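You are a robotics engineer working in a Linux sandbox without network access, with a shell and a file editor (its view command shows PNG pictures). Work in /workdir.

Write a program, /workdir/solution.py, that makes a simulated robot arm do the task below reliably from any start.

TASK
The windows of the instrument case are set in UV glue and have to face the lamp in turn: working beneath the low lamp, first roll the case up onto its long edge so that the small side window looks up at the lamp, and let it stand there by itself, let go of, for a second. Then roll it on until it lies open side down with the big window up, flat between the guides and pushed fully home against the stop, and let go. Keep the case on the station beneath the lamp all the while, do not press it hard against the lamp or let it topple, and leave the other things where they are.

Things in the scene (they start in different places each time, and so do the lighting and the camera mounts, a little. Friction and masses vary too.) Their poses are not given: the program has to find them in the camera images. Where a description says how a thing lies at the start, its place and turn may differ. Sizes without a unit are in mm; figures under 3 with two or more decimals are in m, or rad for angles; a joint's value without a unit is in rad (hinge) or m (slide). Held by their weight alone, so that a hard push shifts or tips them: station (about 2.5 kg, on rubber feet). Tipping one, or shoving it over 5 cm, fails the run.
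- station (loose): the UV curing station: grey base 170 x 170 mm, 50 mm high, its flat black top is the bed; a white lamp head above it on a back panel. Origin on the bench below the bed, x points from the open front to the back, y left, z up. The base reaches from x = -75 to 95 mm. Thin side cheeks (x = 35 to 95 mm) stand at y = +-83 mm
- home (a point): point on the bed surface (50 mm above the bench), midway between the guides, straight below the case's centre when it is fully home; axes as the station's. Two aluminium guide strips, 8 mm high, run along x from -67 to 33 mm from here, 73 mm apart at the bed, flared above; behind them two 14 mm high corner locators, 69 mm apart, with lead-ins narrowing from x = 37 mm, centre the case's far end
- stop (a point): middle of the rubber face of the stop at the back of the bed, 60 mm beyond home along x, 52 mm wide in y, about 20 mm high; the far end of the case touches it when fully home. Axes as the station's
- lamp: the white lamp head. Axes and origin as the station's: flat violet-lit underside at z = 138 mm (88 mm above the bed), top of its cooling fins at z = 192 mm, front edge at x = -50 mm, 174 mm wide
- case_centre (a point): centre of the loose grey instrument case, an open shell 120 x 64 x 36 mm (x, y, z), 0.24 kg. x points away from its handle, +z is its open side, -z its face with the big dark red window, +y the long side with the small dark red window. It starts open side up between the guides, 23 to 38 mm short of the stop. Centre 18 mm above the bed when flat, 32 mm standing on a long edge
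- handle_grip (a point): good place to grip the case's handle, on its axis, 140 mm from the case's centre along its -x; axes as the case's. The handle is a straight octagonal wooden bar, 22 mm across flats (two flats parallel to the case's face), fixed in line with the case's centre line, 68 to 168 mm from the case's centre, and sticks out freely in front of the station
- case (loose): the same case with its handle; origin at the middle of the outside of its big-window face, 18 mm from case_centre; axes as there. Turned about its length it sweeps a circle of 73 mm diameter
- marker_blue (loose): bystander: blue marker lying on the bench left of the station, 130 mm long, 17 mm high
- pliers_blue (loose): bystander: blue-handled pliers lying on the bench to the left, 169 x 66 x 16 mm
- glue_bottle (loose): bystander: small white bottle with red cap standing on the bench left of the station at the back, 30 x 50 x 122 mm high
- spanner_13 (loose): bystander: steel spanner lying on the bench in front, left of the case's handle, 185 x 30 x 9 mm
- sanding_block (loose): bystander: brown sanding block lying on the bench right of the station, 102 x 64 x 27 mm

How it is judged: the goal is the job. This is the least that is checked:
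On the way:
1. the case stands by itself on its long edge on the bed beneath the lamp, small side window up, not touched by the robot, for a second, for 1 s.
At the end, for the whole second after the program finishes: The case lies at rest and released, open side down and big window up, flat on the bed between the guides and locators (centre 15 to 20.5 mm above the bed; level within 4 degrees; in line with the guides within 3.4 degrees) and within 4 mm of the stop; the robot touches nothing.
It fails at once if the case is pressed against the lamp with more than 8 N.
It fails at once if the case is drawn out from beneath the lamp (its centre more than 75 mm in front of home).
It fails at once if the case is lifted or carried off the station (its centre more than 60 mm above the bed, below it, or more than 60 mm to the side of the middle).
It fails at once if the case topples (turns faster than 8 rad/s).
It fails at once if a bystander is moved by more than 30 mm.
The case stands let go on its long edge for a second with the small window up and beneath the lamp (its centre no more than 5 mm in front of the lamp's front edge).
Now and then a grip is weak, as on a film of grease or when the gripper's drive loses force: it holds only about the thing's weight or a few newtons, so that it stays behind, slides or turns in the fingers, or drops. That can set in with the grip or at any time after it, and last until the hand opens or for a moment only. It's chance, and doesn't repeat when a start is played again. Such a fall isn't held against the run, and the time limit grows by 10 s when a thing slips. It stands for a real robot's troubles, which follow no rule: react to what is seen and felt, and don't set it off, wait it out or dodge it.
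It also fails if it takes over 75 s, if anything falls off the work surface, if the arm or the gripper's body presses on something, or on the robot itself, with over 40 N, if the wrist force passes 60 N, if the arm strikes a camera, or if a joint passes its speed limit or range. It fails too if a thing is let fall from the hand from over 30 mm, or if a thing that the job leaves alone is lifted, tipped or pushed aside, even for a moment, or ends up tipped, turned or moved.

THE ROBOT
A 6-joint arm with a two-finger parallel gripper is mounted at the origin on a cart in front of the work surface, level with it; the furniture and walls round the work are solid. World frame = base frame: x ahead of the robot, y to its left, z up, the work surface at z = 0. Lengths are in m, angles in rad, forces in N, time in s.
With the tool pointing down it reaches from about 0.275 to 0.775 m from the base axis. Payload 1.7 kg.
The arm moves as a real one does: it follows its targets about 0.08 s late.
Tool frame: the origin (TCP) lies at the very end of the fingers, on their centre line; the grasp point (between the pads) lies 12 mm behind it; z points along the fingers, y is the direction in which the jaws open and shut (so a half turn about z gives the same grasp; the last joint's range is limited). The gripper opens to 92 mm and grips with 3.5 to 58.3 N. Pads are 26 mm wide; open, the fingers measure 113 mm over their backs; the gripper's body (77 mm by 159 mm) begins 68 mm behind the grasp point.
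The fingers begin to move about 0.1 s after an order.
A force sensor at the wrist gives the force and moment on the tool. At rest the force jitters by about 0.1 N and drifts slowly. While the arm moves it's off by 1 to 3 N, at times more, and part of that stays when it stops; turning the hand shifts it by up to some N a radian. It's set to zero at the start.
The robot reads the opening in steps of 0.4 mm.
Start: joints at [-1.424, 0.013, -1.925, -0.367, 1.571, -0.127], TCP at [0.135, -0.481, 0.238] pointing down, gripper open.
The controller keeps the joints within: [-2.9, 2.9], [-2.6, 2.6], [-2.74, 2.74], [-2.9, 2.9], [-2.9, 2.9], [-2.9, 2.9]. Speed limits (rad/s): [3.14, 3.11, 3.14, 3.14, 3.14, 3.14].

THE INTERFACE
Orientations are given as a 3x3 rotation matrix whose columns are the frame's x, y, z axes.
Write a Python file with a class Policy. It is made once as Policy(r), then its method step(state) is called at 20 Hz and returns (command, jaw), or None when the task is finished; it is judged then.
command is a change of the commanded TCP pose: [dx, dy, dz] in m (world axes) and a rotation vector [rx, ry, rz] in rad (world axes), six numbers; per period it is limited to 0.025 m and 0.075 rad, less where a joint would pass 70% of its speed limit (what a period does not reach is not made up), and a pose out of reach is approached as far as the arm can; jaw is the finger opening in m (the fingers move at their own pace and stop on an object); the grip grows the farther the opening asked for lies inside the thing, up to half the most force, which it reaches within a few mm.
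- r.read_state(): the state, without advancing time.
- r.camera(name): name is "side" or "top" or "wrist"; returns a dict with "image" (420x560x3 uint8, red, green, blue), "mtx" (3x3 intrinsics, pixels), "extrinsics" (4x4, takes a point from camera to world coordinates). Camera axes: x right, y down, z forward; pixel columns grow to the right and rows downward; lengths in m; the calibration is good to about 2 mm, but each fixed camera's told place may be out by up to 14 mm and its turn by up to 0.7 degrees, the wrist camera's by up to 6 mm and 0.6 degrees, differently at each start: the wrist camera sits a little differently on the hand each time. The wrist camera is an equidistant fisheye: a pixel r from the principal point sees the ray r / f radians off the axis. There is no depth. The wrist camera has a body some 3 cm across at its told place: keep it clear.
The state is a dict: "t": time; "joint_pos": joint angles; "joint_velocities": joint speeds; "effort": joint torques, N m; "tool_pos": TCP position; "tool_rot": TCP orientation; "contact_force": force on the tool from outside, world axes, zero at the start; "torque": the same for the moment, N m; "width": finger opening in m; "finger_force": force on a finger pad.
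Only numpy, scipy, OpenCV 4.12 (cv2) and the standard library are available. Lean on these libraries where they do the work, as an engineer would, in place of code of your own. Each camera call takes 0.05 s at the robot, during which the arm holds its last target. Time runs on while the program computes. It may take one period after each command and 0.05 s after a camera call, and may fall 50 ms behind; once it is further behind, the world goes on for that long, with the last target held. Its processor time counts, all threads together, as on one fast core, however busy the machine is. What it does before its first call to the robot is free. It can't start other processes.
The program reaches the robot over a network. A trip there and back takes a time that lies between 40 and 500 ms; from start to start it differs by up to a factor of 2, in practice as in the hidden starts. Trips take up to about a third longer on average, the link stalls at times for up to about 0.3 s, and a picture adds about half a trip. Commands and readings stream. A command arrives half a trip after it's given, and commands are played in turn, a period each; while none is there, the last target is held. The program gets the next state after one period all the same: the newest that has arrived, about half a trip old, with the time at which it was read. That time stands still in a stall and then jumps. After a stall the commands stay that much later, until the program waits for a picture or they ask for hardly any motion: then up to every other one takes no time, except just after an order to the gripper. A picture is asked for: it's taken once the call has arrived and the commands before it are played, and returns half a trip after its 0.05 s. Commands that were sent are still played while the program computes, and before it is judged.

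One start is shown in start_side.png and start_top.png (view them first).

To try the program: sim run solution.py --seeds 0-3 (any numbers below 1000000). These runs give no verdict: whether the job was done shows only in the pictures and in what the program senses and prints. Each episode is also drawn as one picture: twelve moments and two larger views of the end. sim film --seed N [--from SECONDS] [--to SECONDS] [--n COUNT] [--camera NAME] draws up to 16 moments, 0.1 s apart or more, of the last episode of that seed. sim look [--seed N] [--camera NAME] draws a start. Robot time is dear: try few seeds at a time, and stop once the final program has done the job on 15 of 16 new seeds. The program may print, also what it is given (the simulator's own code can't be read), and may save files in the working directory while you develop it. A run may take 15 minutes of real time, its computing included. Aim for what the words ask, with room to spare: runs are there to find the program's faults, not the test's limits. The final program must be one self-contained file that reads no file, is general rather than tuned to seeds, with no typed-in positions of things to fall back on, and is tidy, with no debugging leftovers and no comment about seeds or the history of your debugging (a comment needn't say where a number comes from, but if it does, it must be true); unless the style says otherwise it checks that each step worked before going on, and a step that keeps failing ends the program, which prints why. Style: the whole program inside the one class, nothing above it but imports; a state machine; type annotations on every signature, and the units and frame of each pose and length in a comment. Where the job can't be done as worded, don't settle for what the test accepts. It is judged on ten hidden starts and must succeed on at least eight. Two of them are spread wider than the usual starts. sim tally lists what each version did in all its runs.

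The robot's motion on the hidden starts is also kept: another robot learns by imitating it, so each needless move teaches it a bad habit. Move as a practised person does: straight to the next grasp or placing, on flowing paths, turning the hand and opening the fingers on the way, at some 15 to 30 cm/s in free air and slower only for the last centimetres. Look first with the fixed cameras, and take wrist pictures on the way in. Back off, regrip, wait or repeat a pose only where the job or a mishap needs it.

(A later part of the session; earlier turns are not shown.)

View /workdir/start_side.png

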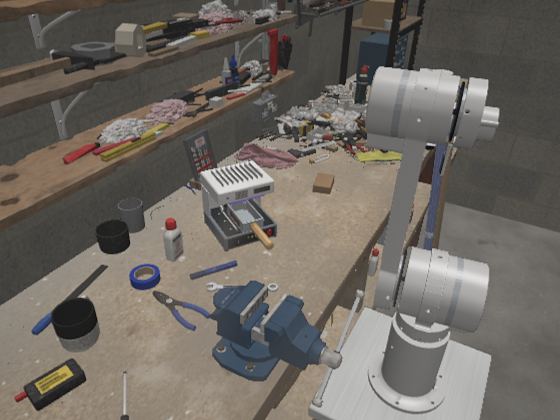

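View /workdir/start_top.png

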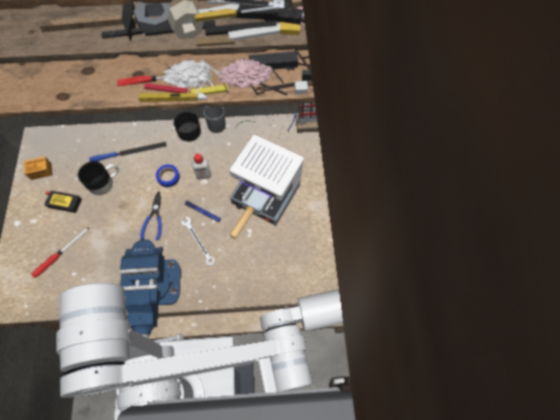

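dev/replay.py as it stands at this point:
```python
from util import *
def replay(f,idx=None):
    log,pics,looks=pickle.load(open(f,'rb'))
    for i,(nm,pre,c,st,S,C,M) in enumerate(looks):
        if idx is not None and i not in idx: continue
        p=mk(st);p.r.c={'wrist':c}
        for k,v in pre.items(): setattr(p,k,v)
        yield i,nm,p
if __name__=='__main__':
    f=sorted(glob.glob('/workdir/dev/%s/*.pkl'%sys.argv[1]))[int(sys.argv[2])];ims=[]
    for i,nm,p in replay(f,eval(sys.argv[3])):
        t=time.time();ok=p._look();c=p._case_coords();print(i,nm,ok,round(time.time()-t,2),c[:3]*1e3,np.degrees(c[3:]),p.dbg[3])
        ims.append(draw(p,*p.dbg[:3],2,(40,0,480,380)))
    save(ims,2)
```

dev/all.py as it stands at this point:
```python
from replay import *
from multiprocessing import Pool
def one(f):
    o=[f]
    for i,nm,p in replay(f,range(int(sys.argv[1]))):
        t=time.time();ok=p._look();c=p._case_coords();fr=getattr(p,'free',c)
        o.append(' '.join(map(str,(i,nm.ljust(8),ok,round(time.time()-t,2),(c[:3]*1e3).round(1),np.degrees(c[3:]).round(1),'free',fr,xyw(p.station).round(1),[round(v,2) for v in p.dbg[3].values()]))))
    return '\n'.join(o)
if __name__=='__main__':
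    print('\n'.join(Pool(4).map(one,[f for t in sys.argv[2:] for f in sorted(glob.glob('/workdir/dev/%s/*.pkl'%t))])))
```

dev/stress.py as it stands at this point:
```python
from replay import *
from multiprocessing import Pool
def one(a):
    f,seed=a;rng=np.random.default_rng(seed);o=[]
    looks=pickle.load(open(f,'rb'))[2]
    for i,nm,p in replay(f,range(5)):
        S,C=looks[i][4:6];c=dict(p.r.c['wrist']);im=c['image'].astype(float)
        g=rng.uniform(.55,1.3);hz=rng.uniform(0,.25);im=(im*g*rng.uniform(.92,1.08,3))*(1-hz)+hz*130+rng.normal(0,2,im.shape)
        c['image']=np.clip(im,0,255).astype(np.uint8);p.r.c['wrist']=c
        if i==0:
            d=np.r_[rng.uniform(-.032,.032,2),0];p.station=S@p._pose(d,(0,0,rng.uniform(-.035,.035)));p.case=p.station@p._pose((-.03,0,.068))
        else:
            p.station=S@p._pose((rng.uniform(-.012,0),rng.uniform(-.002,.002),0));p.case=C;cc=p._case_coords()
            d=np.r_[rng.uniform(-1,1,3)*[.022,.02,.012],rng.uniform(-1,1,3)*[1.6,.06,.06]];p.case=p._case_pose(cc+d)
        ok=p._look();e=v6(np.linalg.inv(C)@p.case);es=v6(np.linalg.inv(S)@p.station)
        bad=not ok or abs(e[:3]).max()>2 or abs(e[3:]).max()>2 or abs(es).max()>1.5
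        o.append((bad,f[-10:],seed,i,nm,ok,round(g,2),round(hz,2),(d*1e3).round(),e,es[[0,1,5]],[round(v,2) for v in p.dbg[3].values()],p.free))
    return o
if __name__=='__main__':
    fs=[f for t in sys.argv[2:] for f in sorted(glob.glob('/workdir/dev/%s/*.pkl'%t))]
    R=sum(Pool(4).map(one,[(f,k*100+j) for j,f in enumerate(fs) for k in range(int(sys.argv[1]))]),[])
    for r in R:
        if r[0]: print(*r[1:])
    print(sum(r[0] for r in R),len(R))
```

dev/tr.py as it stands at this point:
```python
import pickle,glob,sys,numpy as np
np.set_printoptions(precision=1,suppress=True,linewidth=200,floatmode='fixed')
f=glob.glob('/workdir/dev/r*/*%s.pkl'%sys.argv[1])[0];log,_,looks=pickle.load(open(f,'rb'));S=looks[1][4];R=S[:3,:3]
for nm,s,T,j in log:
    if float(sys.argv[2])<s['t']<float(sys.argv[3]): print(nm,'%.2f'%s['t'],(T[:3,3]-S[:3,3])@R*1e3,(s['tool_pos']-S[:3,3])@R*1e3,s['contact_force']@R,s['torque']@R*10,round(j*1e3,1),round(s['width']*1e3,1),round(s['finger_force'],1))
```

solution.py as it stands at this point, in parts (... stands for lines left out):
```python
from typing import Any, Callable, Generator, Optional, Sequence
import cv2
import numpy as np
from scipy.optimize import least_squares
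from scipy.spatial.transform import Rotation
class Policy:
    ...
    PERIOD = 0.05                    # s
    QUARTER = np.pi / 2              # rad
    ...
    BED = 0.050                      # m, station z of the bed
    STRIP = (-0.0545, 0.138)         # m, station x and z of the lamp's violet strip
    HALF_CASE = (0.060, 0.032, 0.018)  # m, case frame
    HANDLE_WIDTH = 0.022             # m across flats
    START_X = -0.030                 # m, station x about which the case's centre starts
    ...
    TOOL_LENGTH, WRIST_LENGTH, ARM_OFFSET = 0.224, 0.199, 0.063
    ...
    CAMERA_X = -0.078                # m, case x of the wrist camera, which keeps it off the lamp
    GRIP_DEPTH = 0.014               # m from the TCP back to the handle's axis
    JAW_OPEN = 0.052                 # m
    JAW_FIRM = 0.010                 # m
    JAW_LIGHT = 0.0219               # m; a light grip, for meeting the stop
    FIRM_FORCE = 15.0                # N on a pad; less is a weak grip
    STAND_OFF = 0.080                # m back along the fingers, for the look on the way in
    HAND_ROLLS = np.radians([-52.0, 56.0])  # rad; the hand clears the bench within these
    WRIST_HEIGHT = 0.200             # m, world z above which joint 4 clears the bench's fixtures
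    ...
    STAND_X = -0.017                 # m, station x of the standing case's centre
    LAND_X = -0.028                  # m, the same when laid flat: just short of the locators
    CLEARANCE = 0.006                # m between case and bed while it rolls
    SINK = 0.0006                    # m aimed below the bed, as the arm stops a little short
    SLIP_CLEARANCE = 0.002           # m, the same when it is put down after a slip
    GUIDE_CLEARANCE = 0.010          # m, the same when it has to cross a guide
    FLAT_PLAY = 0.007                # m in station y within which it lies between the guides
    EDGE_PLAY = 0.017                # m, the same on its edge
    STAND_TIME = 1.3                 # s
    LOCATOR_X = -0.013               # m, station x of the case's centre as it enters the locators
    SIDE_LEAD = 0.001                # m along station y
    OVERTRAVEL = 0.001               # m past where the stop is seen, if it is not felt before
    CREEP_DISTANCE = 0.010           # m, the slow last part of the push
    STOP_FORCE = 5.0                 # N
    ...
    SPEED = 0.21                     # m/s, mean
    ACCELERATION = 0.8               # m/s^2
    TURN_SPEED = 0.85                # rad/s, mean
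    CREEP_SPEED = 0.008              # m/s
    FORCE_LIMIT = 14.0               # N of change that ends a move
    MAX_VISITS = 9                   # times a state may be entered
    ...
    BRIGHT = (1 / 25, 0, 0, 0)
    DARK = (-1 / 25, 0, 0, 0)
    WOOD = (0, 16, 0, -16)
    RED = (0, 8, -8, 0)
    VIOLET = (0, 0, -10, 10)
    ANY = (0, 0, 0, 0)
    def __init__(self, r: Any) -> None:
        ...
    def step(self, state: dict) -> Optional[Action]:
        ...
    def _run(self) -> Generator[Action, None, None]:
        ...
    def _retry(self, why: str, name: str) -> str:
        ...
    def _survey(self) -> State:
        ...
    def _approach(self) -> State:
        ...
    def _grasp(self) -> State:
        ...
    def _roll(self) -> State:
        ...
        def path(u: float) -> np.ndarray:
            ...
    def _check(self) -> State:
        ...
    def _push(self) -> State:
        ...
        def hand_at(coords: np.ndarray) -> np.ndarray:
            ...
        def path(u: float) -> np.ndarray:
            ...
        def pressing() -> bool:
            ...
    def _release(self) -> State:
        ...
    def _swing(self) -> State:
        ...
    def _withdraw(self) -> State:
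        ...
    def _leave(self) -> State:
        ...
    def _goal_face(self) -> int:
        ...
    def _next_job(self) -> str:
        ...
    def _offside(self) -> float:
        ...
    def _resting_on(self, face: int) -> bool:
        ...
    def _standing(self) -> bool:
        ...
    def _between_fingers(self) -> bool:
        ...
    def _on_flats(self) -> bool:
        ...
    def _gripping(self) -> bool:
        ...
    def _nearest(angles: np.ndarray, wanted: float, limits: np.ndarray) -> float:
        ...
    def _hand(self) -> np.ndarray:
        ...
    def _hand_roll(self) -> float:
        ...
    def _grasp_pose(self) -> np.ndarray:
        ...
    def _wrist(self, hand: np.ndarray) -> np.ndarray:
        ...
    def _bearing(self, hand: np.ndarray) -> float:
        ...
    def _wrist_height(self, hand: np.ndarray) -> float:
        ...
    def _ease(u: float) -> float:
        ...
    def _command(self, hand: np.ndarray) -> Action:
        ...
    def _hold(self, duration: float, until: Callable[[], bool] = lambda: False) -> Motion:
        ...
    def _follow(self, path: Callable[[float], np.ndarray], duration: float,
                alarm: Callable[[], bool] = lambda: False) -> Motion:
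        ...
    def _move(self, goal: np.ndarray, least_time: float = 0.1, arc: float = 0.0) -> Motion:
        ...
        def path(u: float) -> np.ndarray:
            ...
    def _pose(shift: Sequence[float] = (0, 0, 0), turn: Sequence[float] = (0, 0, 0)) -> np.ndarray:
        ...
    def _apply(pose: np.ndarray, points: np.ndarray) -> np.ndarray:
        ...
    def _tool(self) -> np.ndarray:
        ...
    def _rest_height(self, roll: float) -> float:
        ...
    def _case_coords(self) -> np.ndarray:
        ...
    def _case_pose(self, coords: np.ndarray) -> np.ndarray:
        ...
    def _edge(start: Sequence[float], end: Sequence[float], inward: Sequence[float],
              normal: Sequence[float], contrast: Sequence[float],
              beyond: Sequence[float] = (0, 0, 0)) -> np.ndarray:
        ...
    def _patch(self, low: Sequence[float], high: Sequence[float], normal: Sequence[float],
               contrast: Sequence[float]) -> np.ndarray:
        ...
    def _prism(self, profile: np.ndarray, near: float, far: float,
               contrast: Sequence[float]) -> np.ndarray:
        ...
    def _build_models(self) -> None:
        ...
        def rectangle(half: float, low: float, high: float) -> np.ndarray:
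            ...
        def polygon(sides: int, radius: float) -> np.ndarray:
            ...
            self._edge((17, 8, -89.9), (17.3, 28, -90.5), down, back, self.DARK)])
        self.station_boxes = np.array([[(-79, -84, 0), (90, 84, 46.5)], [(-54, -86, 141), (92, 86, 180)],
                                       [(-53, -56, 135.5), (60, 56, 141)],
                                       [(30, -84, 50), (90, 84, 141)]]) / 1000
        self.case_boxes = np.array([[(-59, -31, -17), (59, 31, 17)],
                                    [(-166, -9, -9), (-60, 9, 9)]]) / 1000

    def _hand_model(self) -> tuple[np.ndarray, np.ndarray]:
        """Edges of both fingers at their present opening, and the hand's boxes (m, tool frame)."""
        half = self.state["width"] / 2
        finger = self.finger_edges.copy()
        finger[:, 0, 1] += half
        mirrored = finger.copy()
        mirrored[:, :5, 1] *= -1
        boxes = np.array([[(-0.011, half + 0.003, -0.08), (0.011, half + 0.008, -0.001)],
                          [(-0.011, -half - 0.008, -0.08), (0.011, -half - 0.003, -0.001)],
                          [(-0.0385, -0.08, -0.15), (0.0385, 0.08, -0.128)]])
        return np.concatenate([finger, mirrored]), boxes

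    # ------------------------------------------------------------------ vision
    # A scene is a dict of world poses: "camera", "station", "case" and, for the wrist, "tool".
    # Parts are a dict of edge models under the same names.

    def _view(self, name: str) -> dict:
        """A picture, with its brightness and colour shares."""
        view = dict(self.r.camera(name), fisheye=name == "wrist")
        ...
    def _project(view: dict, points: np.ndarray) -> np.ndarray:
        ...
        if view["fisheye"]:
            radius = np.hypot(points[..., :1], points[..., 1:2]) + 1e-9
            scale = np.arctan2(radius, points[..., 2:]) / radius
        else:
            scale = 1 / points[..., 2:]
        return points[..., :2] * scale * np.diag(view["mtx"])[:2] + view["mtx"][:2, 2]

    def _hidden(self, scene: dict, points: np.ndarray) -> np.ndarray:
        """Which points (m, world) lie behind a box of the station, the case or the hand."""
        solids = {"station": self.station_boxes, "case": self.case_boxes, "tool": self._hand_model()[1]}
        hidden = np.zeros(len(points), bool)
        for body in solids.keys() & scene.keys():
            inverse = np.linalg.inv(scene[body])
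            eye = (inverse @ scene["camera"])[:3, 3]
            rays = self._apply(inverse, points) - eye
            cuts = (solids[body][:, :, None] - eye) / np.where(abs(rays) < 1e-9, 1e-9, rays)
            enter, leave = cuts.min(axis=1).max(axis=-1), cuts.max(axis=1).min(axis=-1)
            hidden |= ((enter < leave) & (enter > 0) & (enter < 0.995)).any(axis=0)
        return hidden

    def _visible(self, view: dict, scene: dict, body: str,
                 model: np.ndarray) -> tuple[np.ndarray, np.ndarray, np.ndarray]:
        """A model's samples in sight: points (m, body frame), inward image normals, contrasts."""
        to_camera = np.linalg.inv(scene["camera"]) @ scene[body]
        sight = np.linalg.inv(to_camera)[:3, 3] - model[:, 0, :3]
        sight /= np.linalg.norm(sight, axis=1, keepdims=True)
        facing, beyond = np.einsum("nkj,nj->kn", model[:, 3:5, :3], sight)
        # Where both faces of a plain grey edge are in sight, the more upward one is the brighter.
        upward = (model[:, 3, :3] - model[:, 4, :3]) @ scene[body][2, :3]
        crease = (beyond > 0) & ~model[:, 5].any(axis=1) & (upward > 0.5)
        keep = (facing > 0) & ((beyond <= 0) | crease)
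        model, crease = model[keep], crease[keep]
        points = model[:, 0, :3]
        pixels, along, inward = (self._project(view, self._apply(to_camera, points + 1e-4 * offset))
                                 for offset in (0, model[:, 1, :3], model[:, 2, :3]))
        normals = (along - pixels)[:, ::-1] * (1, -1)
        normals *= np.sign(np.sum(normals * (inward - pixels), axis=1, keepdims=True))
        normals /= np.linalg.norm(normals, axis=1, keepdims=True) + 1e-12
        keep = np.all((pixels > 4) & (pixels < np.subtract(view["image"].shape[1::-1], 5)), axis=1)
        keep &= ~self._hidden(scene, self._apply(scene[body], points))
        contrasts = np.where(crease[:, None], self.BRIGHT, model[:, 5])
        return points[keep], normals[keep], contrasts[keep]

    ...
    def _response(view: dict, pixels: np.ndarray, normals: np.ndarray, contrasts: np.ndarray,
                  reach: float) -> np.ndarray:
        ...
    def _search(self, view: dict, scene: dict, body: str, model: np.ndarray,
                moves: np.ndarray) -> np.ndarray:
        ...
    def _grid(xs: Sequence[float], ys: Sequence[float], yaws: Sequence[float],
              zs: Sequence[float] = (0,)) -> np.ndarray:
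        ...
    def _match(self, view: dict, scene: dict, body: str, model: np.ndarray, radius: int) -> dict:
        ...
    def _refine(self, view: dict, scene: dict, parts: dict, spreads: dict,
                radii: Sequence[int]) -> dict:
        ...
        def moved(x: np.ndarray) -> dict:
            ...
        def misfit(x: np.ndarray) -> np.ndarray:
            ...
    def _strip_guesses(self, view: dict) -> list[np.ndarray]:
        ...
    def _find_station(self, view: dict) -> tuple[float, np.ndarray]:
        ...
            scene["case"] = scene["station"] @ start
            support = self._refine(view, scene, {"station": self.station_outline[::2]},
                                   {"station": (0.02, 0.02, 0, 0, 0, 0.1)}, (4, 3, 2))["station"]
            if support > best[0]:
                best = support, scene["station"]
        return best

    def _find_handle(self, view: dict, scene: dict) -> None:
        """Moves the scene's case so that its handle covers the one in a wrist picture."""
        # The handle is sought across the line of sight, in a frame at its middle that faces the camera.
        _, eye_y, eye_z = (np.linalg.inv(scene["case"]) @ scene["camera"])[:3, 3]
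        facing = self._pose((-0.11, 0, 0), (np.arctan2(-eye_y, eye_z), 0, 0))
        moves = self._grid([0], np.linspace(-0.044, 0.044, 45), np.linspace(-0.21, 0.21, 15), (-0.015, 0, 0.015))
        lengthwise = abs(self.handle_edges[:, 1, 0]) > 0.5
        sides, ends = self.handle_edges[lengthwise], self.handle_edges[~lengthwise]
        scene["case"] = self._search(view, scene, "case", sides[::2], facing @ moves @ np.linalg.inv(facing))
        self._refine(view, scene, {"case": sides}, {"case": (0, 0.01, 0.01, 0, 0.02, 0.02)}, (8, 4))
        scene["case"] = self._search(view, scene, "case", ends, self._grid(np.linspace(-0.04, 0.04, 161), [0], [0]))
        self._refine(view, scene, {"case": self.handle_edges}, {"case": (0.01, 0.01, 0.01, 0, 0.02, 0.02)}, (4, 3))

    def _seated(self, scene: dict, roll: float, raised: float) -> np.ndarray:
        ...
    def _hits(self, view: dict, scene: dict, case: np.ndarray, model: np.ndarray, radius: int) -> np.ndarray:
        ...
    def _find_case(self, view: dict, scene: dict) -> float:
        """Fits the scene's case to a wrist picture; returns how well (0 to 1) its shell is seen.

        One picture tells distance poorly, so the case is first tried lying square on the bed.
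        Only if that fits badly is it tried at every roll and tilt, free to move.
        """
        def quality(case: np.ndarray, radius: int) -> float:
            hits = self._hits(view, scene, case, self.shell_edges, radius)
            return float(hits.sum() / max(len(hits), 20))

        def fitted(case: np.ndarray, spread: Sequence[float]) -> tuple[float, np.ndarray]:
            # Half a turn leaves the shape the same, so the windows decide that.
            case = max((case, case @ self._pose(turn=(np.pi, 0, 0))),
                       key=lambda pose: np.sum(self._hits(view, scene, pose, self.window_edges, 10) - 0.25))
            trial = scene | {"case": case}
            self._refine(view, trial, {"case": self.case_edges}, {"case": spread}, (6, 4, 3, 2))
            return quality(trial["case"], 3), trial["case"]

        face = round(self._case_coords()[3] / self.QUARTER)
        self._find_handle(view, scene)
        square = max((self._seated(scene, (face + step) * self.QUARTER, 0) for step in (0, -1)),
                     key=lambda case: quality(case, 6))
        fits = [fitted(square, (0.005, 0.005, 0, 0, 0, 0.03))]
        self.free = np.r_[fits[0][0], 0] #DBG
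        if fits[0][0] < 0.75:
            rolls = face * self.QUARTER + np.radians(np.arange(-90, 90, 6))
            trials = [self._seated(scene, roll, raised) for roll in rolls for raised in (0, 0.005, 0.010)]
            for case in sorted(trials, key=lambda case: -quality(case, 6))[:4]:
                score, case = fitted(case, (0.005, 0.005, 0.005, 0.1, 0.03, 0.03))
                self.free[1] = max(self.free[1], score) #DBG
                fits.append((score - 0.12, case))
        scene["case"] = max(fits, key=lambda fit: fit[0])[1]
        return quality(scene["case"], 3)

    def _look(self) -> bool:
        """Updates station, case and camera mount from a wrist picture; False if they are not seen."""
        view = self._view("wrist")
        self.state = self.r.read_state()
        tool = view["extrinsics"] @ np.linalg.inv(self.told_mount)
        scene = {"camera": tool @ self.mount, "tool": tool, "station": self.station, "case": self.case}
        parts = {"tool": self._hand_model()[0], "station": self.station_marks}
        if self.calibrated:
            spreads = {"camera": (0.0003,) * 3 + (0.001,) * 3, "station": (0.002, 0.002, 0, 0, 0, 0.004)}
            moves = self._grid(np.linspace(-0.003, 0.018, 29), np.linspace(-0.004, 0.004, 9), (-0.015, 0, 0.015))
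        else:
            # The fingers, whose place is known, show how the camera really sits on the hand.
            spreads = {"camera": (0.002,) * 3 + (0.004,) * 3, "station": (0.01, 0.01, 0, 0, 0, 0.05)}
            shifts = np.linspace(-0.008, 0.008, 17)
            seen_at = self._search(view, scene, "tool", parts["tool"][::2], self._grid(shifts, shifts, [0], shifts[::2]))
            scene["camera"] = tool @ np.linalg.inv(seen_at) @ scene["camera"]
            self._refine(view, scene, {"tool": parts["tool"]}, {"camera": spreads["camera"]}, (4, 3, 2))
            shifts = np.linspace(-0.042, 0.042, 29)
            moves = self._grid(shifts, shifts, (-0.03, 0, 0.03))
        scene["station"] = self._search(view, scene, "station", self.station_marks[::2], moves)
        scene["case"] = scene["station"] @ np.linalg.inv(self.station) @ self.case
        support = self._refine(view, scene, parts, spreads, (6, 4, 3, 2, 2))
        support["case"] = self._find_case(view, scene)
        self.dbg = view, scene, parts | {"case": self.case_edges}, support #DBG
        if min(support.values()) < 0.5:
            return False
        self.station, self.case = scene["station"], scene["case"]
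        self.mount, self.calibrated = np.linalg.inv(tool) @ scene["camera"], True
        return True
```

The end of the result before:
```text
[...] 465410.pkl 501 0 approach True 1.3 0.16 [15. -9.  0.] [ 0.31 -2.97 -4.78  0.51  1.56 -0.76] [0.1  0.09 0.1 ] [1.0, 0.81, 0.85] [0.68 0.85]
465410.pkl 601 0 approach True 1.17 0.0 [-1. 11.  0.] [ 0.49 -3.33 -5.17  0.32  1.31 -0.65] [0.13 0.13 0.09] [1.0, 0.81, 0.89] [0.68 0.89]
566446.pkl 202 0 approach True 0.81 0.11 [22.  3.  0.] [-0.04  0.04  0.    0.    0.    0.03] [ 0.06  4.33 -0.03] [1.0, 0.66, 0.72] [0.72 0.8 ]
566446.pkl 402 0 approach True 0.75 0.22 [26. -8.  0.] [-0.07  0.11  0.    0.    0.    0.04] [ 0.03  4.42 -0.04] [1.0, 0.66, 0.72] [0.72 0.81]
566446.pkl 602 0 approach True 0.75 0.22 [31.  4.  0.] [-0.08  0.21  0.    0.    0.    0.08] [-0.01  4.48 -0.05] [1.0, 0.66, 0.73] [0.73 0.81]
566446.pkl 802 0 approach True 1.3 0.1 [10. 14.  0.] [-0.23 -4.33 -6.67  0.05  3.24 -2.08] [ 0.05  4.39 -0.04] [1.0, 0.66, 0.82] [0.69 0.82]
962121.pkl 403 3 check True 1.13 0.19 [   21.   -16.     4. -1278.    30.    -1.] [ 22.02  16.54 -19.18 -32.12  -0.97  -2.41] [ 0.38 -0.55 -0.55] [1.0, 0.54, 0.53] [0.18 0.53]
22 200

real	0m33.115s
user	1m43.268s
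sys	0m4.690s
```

```bash
cd /workdir/dev; sed -i 's/fits.append((score - 0.12, case))/fits.append((score - 0.92, case))/' ../solution.py; python3 - <<'E'
from replay import *
ims=[]
for k,idx in (('566446',[0]),('784568',[0]),('465410',[0,2]),('380187',[1]),('325713',[3])):
  for i,nm,p in replay(glob.glob('/workdir/dev/r*/*%s.pkl'%k)[0],idx):
    p._look();ims.append(draw(p,*p.dbg[:3],3,(110,0,330,190)))
save(ims,2)
E
sed -i 's/fits.append((score - 0.92, case))/fits.append((score - 0.12, case))/' ../solution.py
```

View /workdir/pics/a.png

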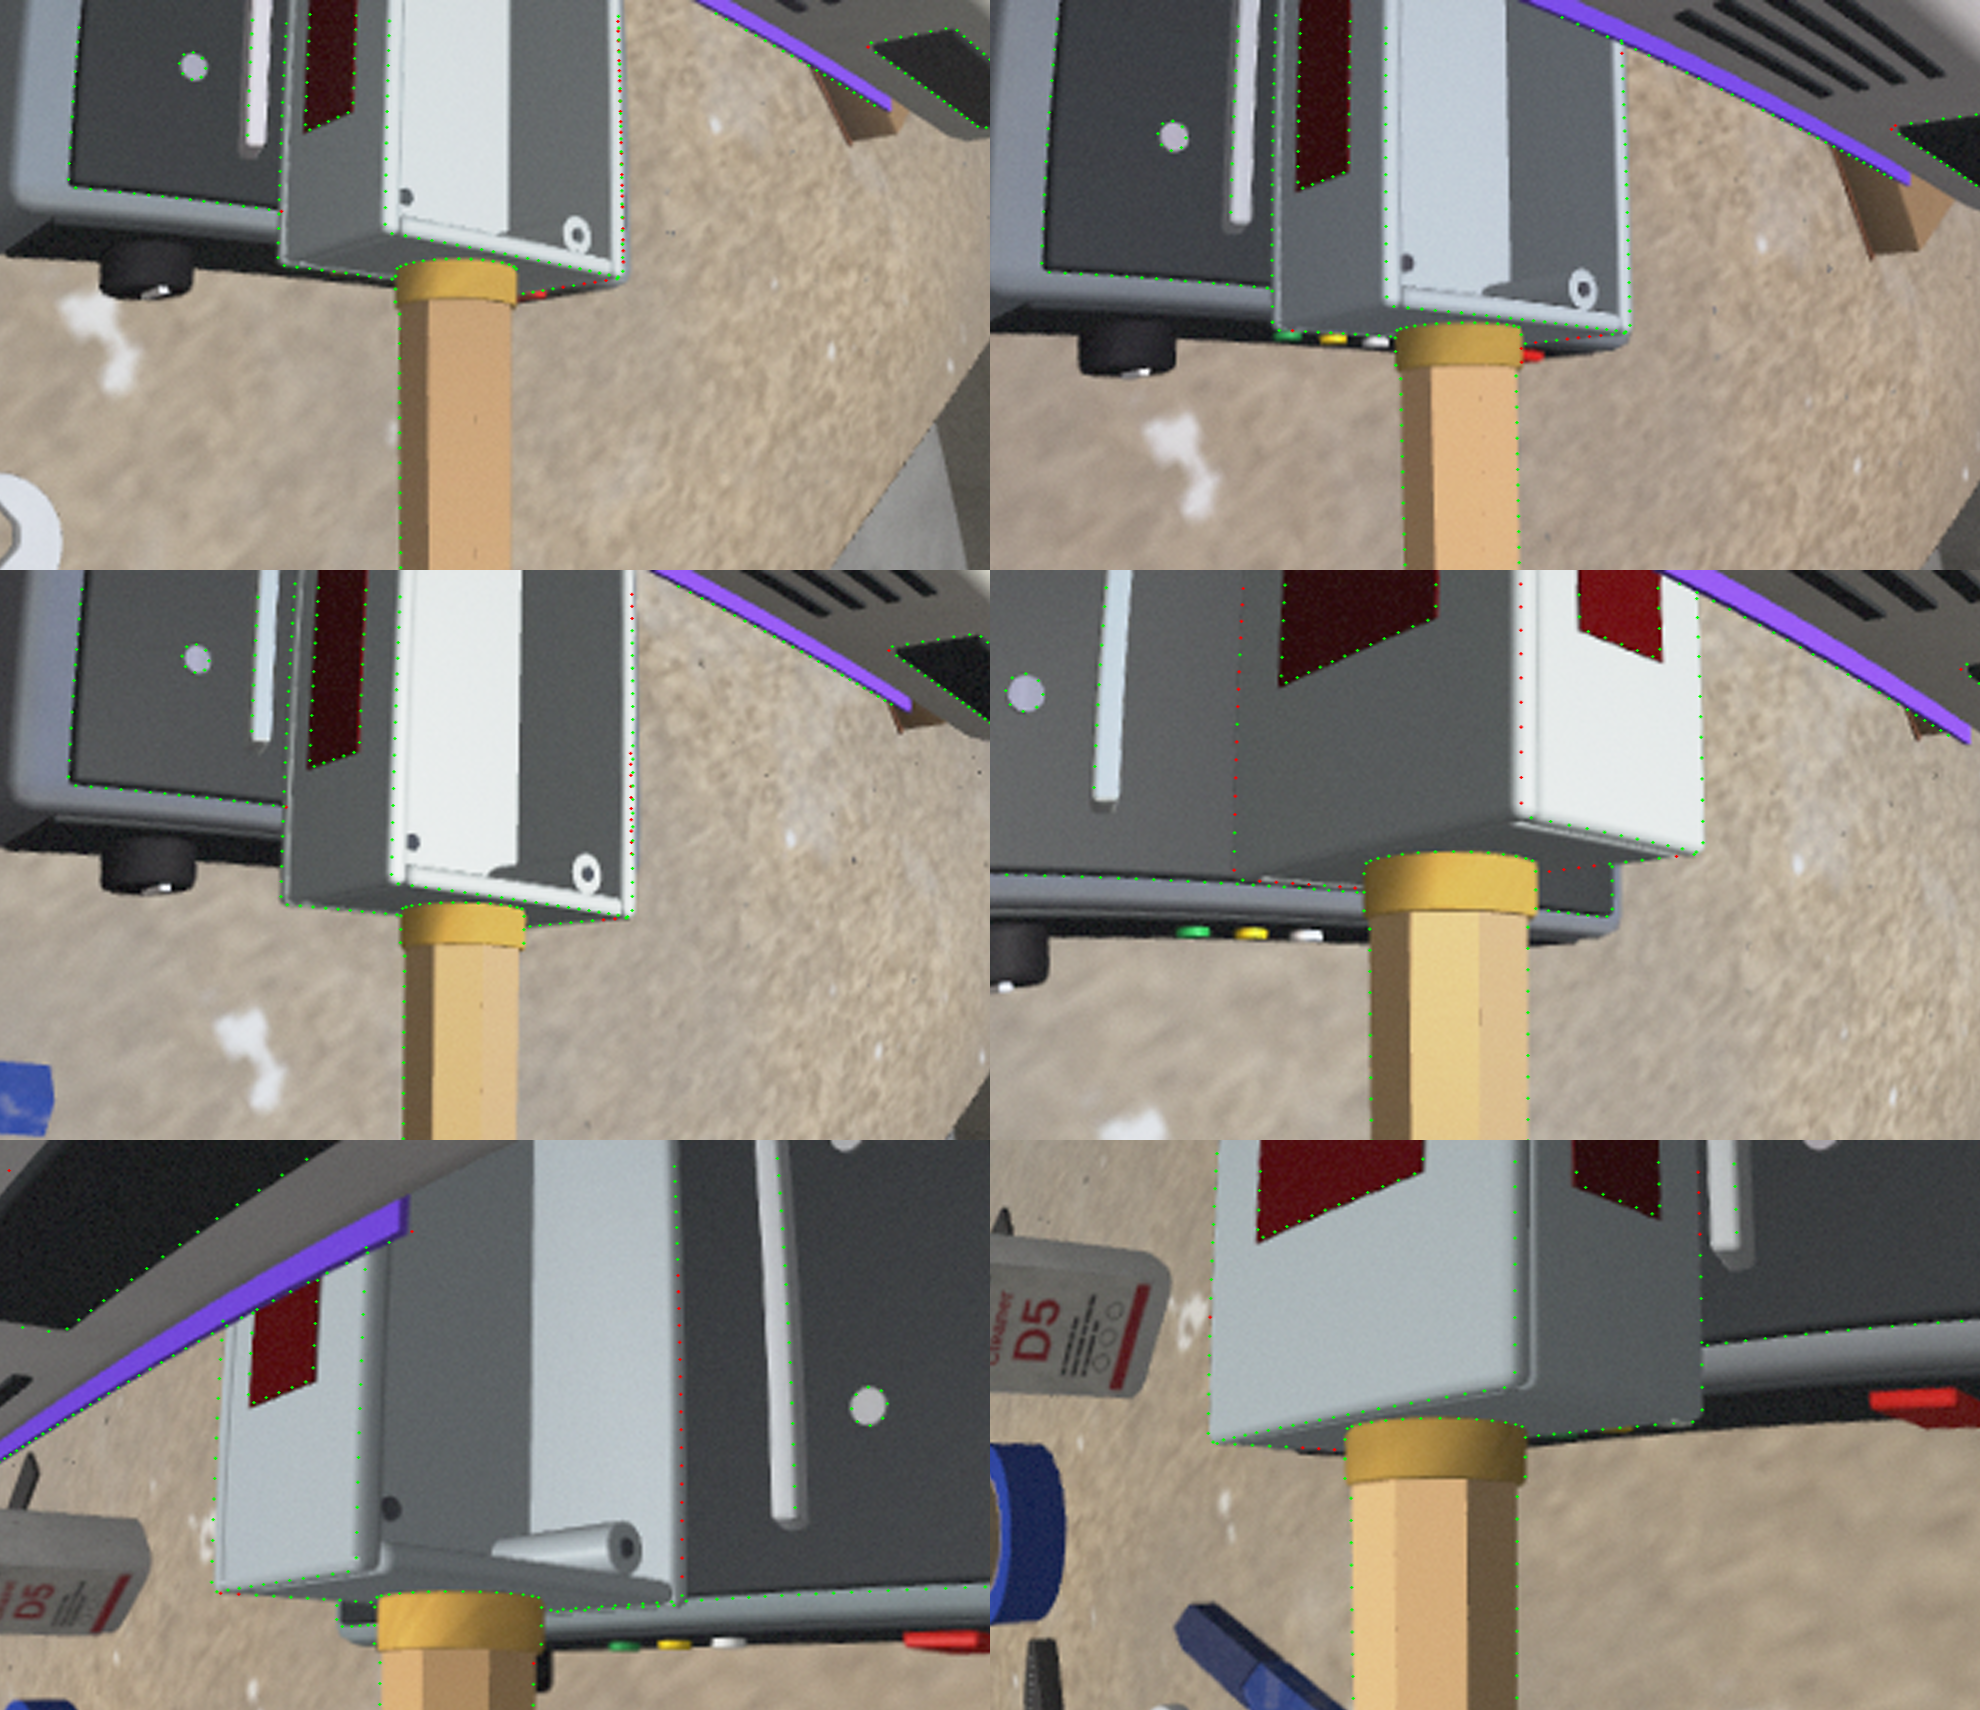

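```bash
cd /workdir; python3 - <<'E'
s=open('solution.py').read()
def rep(a,b):
    global s
    assert a in s,a
    s=s.replace(a,b)
def between(a,b,new):
    global s
    i=s.index(a);j=s.index(b,i);s=s[:i]+new+s[j:]
rep('''            hits = self._hits(view, scene, case, self.shell_edges, radius)
            return float(hits.sum() / max(len(hits), 20))
''','''            shell, windows = (self._hits(view, scene, case, model, radius)
                              for model in (self.shell_edges, self.window_edges))
            return float(shell.sum() / max(len(shell), 20) + (windows.sum() + 2.8) / (len(windows) + 4)) / 2

        def right_way_up(case: np.ndarray) -> np.ndarray:
            # Half a turn leaves the shape the same, so the windows decide that.
            return max((case, case @ self._pose(turn=(np.pi, 0, 0))),
                       key=lambda pose: np.sum(self._hits(view, scene, pose, self.window_edges, 10) - 0.25))
''')
between("            # Half a turn leaves the shape the same, so the windows decide that.\n            case = max","    def _look(",'''            trial = scene | {"case": case}
            self._refine(view, trial, {"case": self.case_edges}, {"case": spread}, (6, 4, 3, 2))
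            return quality(trial["case"], 3), trial["case"]

        face = round(self._case_coords()[3] / self.QUARTER)
        self._find_handle(view, scene)
        squares = [right_way_up(self._seated(scene, (face + step) * self.QUARTER, 0)) for step in (0, -1)]
        score, best = fitted(max(squares, key=lambda case: quality(case, 6)), (0.005, 0.005, 0, 0, 0, 0.03))
        self.free = np.r_[score, 0] #DBG
        if score < 0.75:
            trials = [right_way_up(self._seated(scene, face * self.QUARTER + roll, raised))
                      for roll in np.radians(np.arange(-90, 90, 6)) for raised in (0, 0.005, 0.010)]
            trials.sort(key=lambda case: -quality(case, 6))
            free_score, free = max((fitted(case, (0.005, 0.005, 0.005, 0.1, 0.03, 0.03)) for case in trials[:4]),
                                   key=lambda fit: fit[0])
            self.free[1] = free_score #DBG
            change = np.linalg.inv(best) @ free
            differs = (np.linalg.norm(change[:3, 3]) > 0.008
                       or abs(Rotation.from_matrix(change[:3, :3]).as_rotvec()[0]) > np.radians(3.5))
            if free_score > score + (0.08 if differs else 0.25):
                score, best = free_score, free
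        scene["case"] = best
        return score

''')
rep("(0 to 1) its shell is seen","(0 to 1) it fits")
rep('''            moves = self._grid(np.linspace(-0.003, 0.018, 29), np.linspace(-0.004, 0.004, 9), (-0.015, 0, 0.015))
''','')
rep('''            moves = self._grid(shifts, shifts, (-0.03, 0, 0.03))
        scene["station"] = self._search(view, scene, "station", self.station_marks[::2], moves)
        scene["case"] = scene["station"] @ np.linalg.inv(self.station) @ self.case
''','''            self._find_marks(view, scene, self._grid(shifts, shifts, (-0.03, 0, 0.03)))
        self._find_marks(view, scene, self._grid(np.linspace(-0.006, 0.018, 25), np.linspace(-0.006, 0.006, 13),
                                                 (-0.015, 0, 0.015)))
''')
rep('''    def _find_handle(''','''    def _find_marks(self, view: dict, scene: dict, moves: np.ndarray) -> None:
        """Moves the scene's station, with the case on it, by the move (station frame) that fits best."""
        station = self._search(view, scene, "station", self.station_marks[::2], moves)
        scene["case"] = station @ np.linalg.inv(scene["station"]) @ scene["case"]
        scene["station"] = station

    def _find_handle(''')
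rep('''    def _hidden(self, scene: dict, points: np.ndarray) -> np.ndarray:
        """Which points (m, world) lie behind a box of the station, the case or the hand."""
        solids = {"station": self.station_boxes, "case": self.case_boxes, "tool": self._hand_model()[1]}
''','''    def _hidden(self, scene: dict, owner: str, points: np.ndarray) -> np.ndarray:
        """Which of a body's points (m, world) lie behind a box of the station, the case or the hand."""
        margin = np.array([[-0.004], [0.004]]) * (owner == "station")  # m; keeps off the case's outline
        solids = {"station": self.station_boxes, "case": self.case_boxes + margin, "tool": self._hand_boxes()}
''')
rep("self._hidden(scene, self._apply","self._hidden(scene, body, self._apply")
between("    def _hand_model(","    # ------------------------------------------------------------------ vision",'''    def _hand_edges(self) -> np.ndarray:
        """Edge model of both fingers at their present opening (m, tool frame)."""
        finger = self.finger_edges.copy()
        finger[:, 0, 1] += self.state["width"] / 2
        mirrored = finger.copy()
        mirrored[:, :5, 1] *= -1
        return np.concatenate([finger, mirrored])

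    def _hand_boxes(self) -> np.ndarray:
        """Boxes of the two fingers and of the housing below the camera (m, tool frame)."""
        half = self.state["width"] / 2
        return np.array([[(-0.010, half + 0.003, -0.08), (0.010, half + 0.008, -0.001)],
                         [(-0.010, -half - 0.008, -0.08), (0.010, -half - 0.003, -0.001)],
                         [(-0.0385, -0.08, -0.15), (0.0385, 0.08, -0.128)]])

''')
rep("self._hand_model()[0]","self._hand_edges()")
open('solution.py','w').write(s)
E
cd dev; OMP_NUM_THREADS=1 python3 all.py 5 rd r2 r3; time OMP_NUM_THREADS=1 python3 stress.py 15 r3
```

```text
/workdir/dev/rd/1.pkl
0 approach True 0.7 [-26.    1.4  68. ] [0.  0.  0.5] free [0.84 0.  ] [ 546.4 -316.8  -33. ] [0.98, 0.97, 0.84]
1 approach True 0.49 [-26.2   1.9  68. ] [ 0.  -0.   0.5] free [0.81 0.  ] [ 546.4 -316.8  -32.9] [1.0, 1.0, 0.81]
2 approach True 0.51 [-26.3   1.8  68. ] [0.  0.  0.9] free [0.86 0.  ] [ 546.9 -316.9  -33. ] [0.99, 0.99, 0.86]
3 approach True 1.59 [-26.7   1.   68. ] [0.  0.  0.4] free [0.69 0.77] [ 546.1 -316.6  -33.3] [0.98, 1.0, 0.69]
/workdir/dev/r2/1799218624284325713.pkl
0 approach True 0.72 [-36.8  -0.4  68. ] [ 0.   0.  -0.5] free [0.93 0.  ] [ 600.5 -261.4  -23.3] [1.0, 0.99, 0.93]
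1 check    True 0.37 [-18.   -2.7  82. ] [90.   0.  -0.6] free [0.83 0.  ] [ 600.2 -260.9  -23.2] [1.0, 1.0, 0.83]
2 swing    True 0.32 [-17.2  -2.2  82. ] [90.  0. -0.] free [0.9 0. ] [ 600.5 -261.6  -23.3] [1.0, 0.99, 0.9]
3 check    True 0.29 [-27.7  -1.6  68. ] [180.    0.   -0.2] free [0.82 0.  ] [ 600.4 -261.2  -23.3] [1.0, 1.0, 0.82]
4 release  True 0.39 [-13.4  -3.7  68. ] [180.    0.   -0.7] free [0.9 0. ] [ 605.4 -262.8  -23.1] [1.0, 0.95, 0.9]
/workdir/dev/r2/1799218624320353915.pkl
0 approach True 0.68 [-31.5  -1.8  68. ] [0.  0.  1.1] free [0.86 0.  ] [ 561.3 -337.3  -24.1] [0.93, 0.98, 0.86]
1 check    True 0.4 [-15.7  -3.1  82. ] [90.   0.  -1.3] free [0.75 0.  ] [ 561.1 -336.2  -23.8] [0.99, 1.0, 0.75]
2 swing    True 0.37 [-16.4  -2.4  82. ] [90.   0.   0.3] free [0.83 0.  ] [ 561.1 -337.4  -24.2] [0.95, 0.98, 0.83]
3 check    True 0.3 [-29.   -2.5  68. ] [180.    0.    0.1] free [0.87 0.  ] [ 561.4 -336.7  -24.1] [0.98, 1.0, 0.87]
4 release  True 0.27 [-13.3  -3.1  68. ] [180.    0.   -0.5] free [0.87 0.  ] [ 566.7 -338.8  -24. ] [0.98, 0.93, 0.87]
/workdir/dev/r2/1799218624675380187.pkl
0 approach True 0.59 [-29.2   1.   68. ] [ 0.   0.  -0.7] free [0.87 0.  ] [ 564.1 -283.6  -31.6] [0.99, 0.99, 0.87]
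1 check    True 0.36 [-17.7  -1.5  82. ] [90.   0.  -0.8] free [0.78 0.  ] [ 563.6 -282.8  -31.2] [0.99, 0.91, 0.78]
2 swing    True 0.31 [-17.   -1.7  82. ] [90.   0.  -0.2] free [0.89 0.  ] [ 563.9 -283.8  -31.6] [0.98, 0.99, 0.89]
3 check    True 0.28 [-28.   -1.2  68. ] [180.    0.   -0.6] free [0.87 0.  ] [ 563.8 -282.8  -31.1] [1.0, 0.95, 0.87]
4 release  True 0.35 [-6.5 -2.8 68. ] [180.    0.   -0.2] free [0.94 0.  ] [ 564.  -283.8  -31.7] [0.99, 0.87, 0.94]
/workdir/dev/r2/1799218624752210245.pkl
0 approach True 0.49 [-29.3  -0.7  68. ] [ 0.   0.  -0.5] free [0.85 0.  ] [ 520.8 -309.7  -31.8] [0.99, 0.98, 0.85]
1 check    True 0.29 [-15.1  -1.3  82. ] [90.   0.  -0.6] free [0.83 0.  ] [ 520.4 -309.1  -31.6] [1.0, 0.94, 0.83]
2 swing    True 0.29 [-16.2  -2.5  82. ] [90.  0. -0.] free [0.83 0.  ] [ 521.  -309.8  -31.8] [0.99, 0.99, 0.83]
3 check    True 0.33 [-29.2  -1.5  68. ] [180.    0.    0.3] free [0.88 0.  ] [ 520.8 -310.2  -32.3] [1.0, 1.0, 0.88]
4 release  True 0.39 [-21.2  -2.6  68. ] [180.    0.   -0.8] free [0.91 0.  ] [ 520.5 -309.4  -31.6] [1.0, 0.73, 0.91]
/workdir/dev/r3/1799219443893784568.pkl
0 approach True 0.54 [-24.9  -0.7  68. ] [0.  0.  1.2] free [0.86 0.  ] [ 548.5 -289.7  -28.5] [0.98, 0.98, 0.86]
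1 check    True 0.35 [-16.6  -0.5  82. ] [90.  -0.  -0.8] free [0.89 0.  ] [ 548.3 -288.6  -27.9] [0.97, 1.0, 0.89]
2 swing    True 0.38 [-16.7  -1.3  82. ] [90.  0. -0.] free [0.86 0.  ] [ 548.7 -289.7  -28.4] [0.99, 0.99, 0.86]
3 check    True 0.35 [-28.4  -0.4  68. ] [180.    0.    0.2] free [0.89 0.  ] [ 548.6 -290.1  -29. ] [0.99, 1.0, 0.89]
4 release  True 0.37 [-0.5  0.6 68. ] [180.    0.   -0.1] free [0.94 0.  ] [ 548.6 -289.8  -28.3] [0.97, 0.89, 0.94]
/workdir/dev/r3/1799219443896465410.pkl
0 approach True 0.59 [-37.5  -0.7  68. ] [ 0.   0.  -0.8] free [0.88 0.  ] [ 571.  -285.9  -28.3] [1.0, 0.99, 0.88]
1 check    True 0.4 [-17.   -0.6  82. ] [90.   0.  -0.5] free [0.89 0.  ] [ 570.8 -285.4  -28.1] [1.0, 1.0, 0.89]
2 swing    True 0.36 [-16.8  -1.1  82. ] [90.   0.   0.1] free [0.76 0.  ] [ 571.2 -285.8  -28.2] [1.0, 0.99, 0.76]
3 check    True 0.33 [-28.7  -0.5  68. ] [180.    0.   -0.3] free [0.86 0.  ] [ 570.9 -285.5  -28.3] [1.0, 1.0, 0.86]
4 release  True 0.26 [-0.6  0.7 68. ] [180.  -0.  -0.] free [0.87 0.  ] [ 571.3 -286.2  -28.1] [0.99, 0.88, 0.87]
/workdir/dev/r3/1799219443914566446.pkl
0 approach True 0.56 [-29.3  -0.7  68. ] [ 0.   0.  -0.5] free [0.82 0.  ] [ 520.8 -309.7  -31.8] [1.0, 0.98, 0.82]
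1 check    True 0.32 [-15.4  -0.1  82. ] [90.   0.  -0.9] free [0.82 0.  ] [ 520.6 -308.8  -31.3] [1.0, 0.97, 0.82]
2 swing    True 0.37 [-16.6  -1.1  82. ] [90.  0.  0.] free [0.87 0.  ] [ 520.9 -309.7  -31.8] [1.0, 0.99, 0.87]
3 check    True 0.34 [-28.6  -1.3  68. ] [180.    0.   -0.6] free [0.85 0.  ] [ 520.7 -309.4  -31.8] [0.99, 1.0, 0.85]
4 release  True 0.35 [-0.6  1.3 68. ] [180.    0.    0.1] free [0.9 0. ] [ 520.9 -310.   -31.6] [0.99, 0.9, 0.9]
/workdir/dev/r3/1799219444431962121.pkl
0 approach True 0.37 [-36.8  -0.4  68. ] [ 0.   0.  -0.4] free [0.92 0.  ] [ 600.4 -261.4  -23.3] [1.0, 0.99, 0.92]
1 check    True 0.28 [-17.7  -1.   82. ] [90.  -0.  -0.7] free [0.88 0.  ] [ 600.4 -261.4  -23.4] [0.99, 0.99, 0.88]
2 swing    True 0.26 [-17.   -1.4  82. ] [90.   0.  -0.2] free [0.89 0.  ] [ 600.5 -261.6  -23.4] [0.99, 0.98, 0.89]
3 check    True 0.29 [-28.7  -0.6  68. ] [180.    0.   -0.4] free [0.91 0.  ] [ 600.4 -261.5  -23.5] [0.99, 1.0, 0.91]
4 release  True 0.35 [-0.7  0.3 68. ] [180.    0.   -0.2] free [0.93 0.  ] [ 600.6 -261.8  -23.3] [1.0, 0.94, 0.93]
784568.pkl 700 4 release True 0.71 0.16 [  12.  -19.    6. 1201.   29.   33.] [  -3.29   24.46  -18.17 -148.55   -0.5     0.51] [-0.3  0.2  0. ] [0.97, 0.76, 0.64] [0.52 0.64]
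1 300

real	0m41.983s
user	2m22.964s
sys	0m7.493s
```

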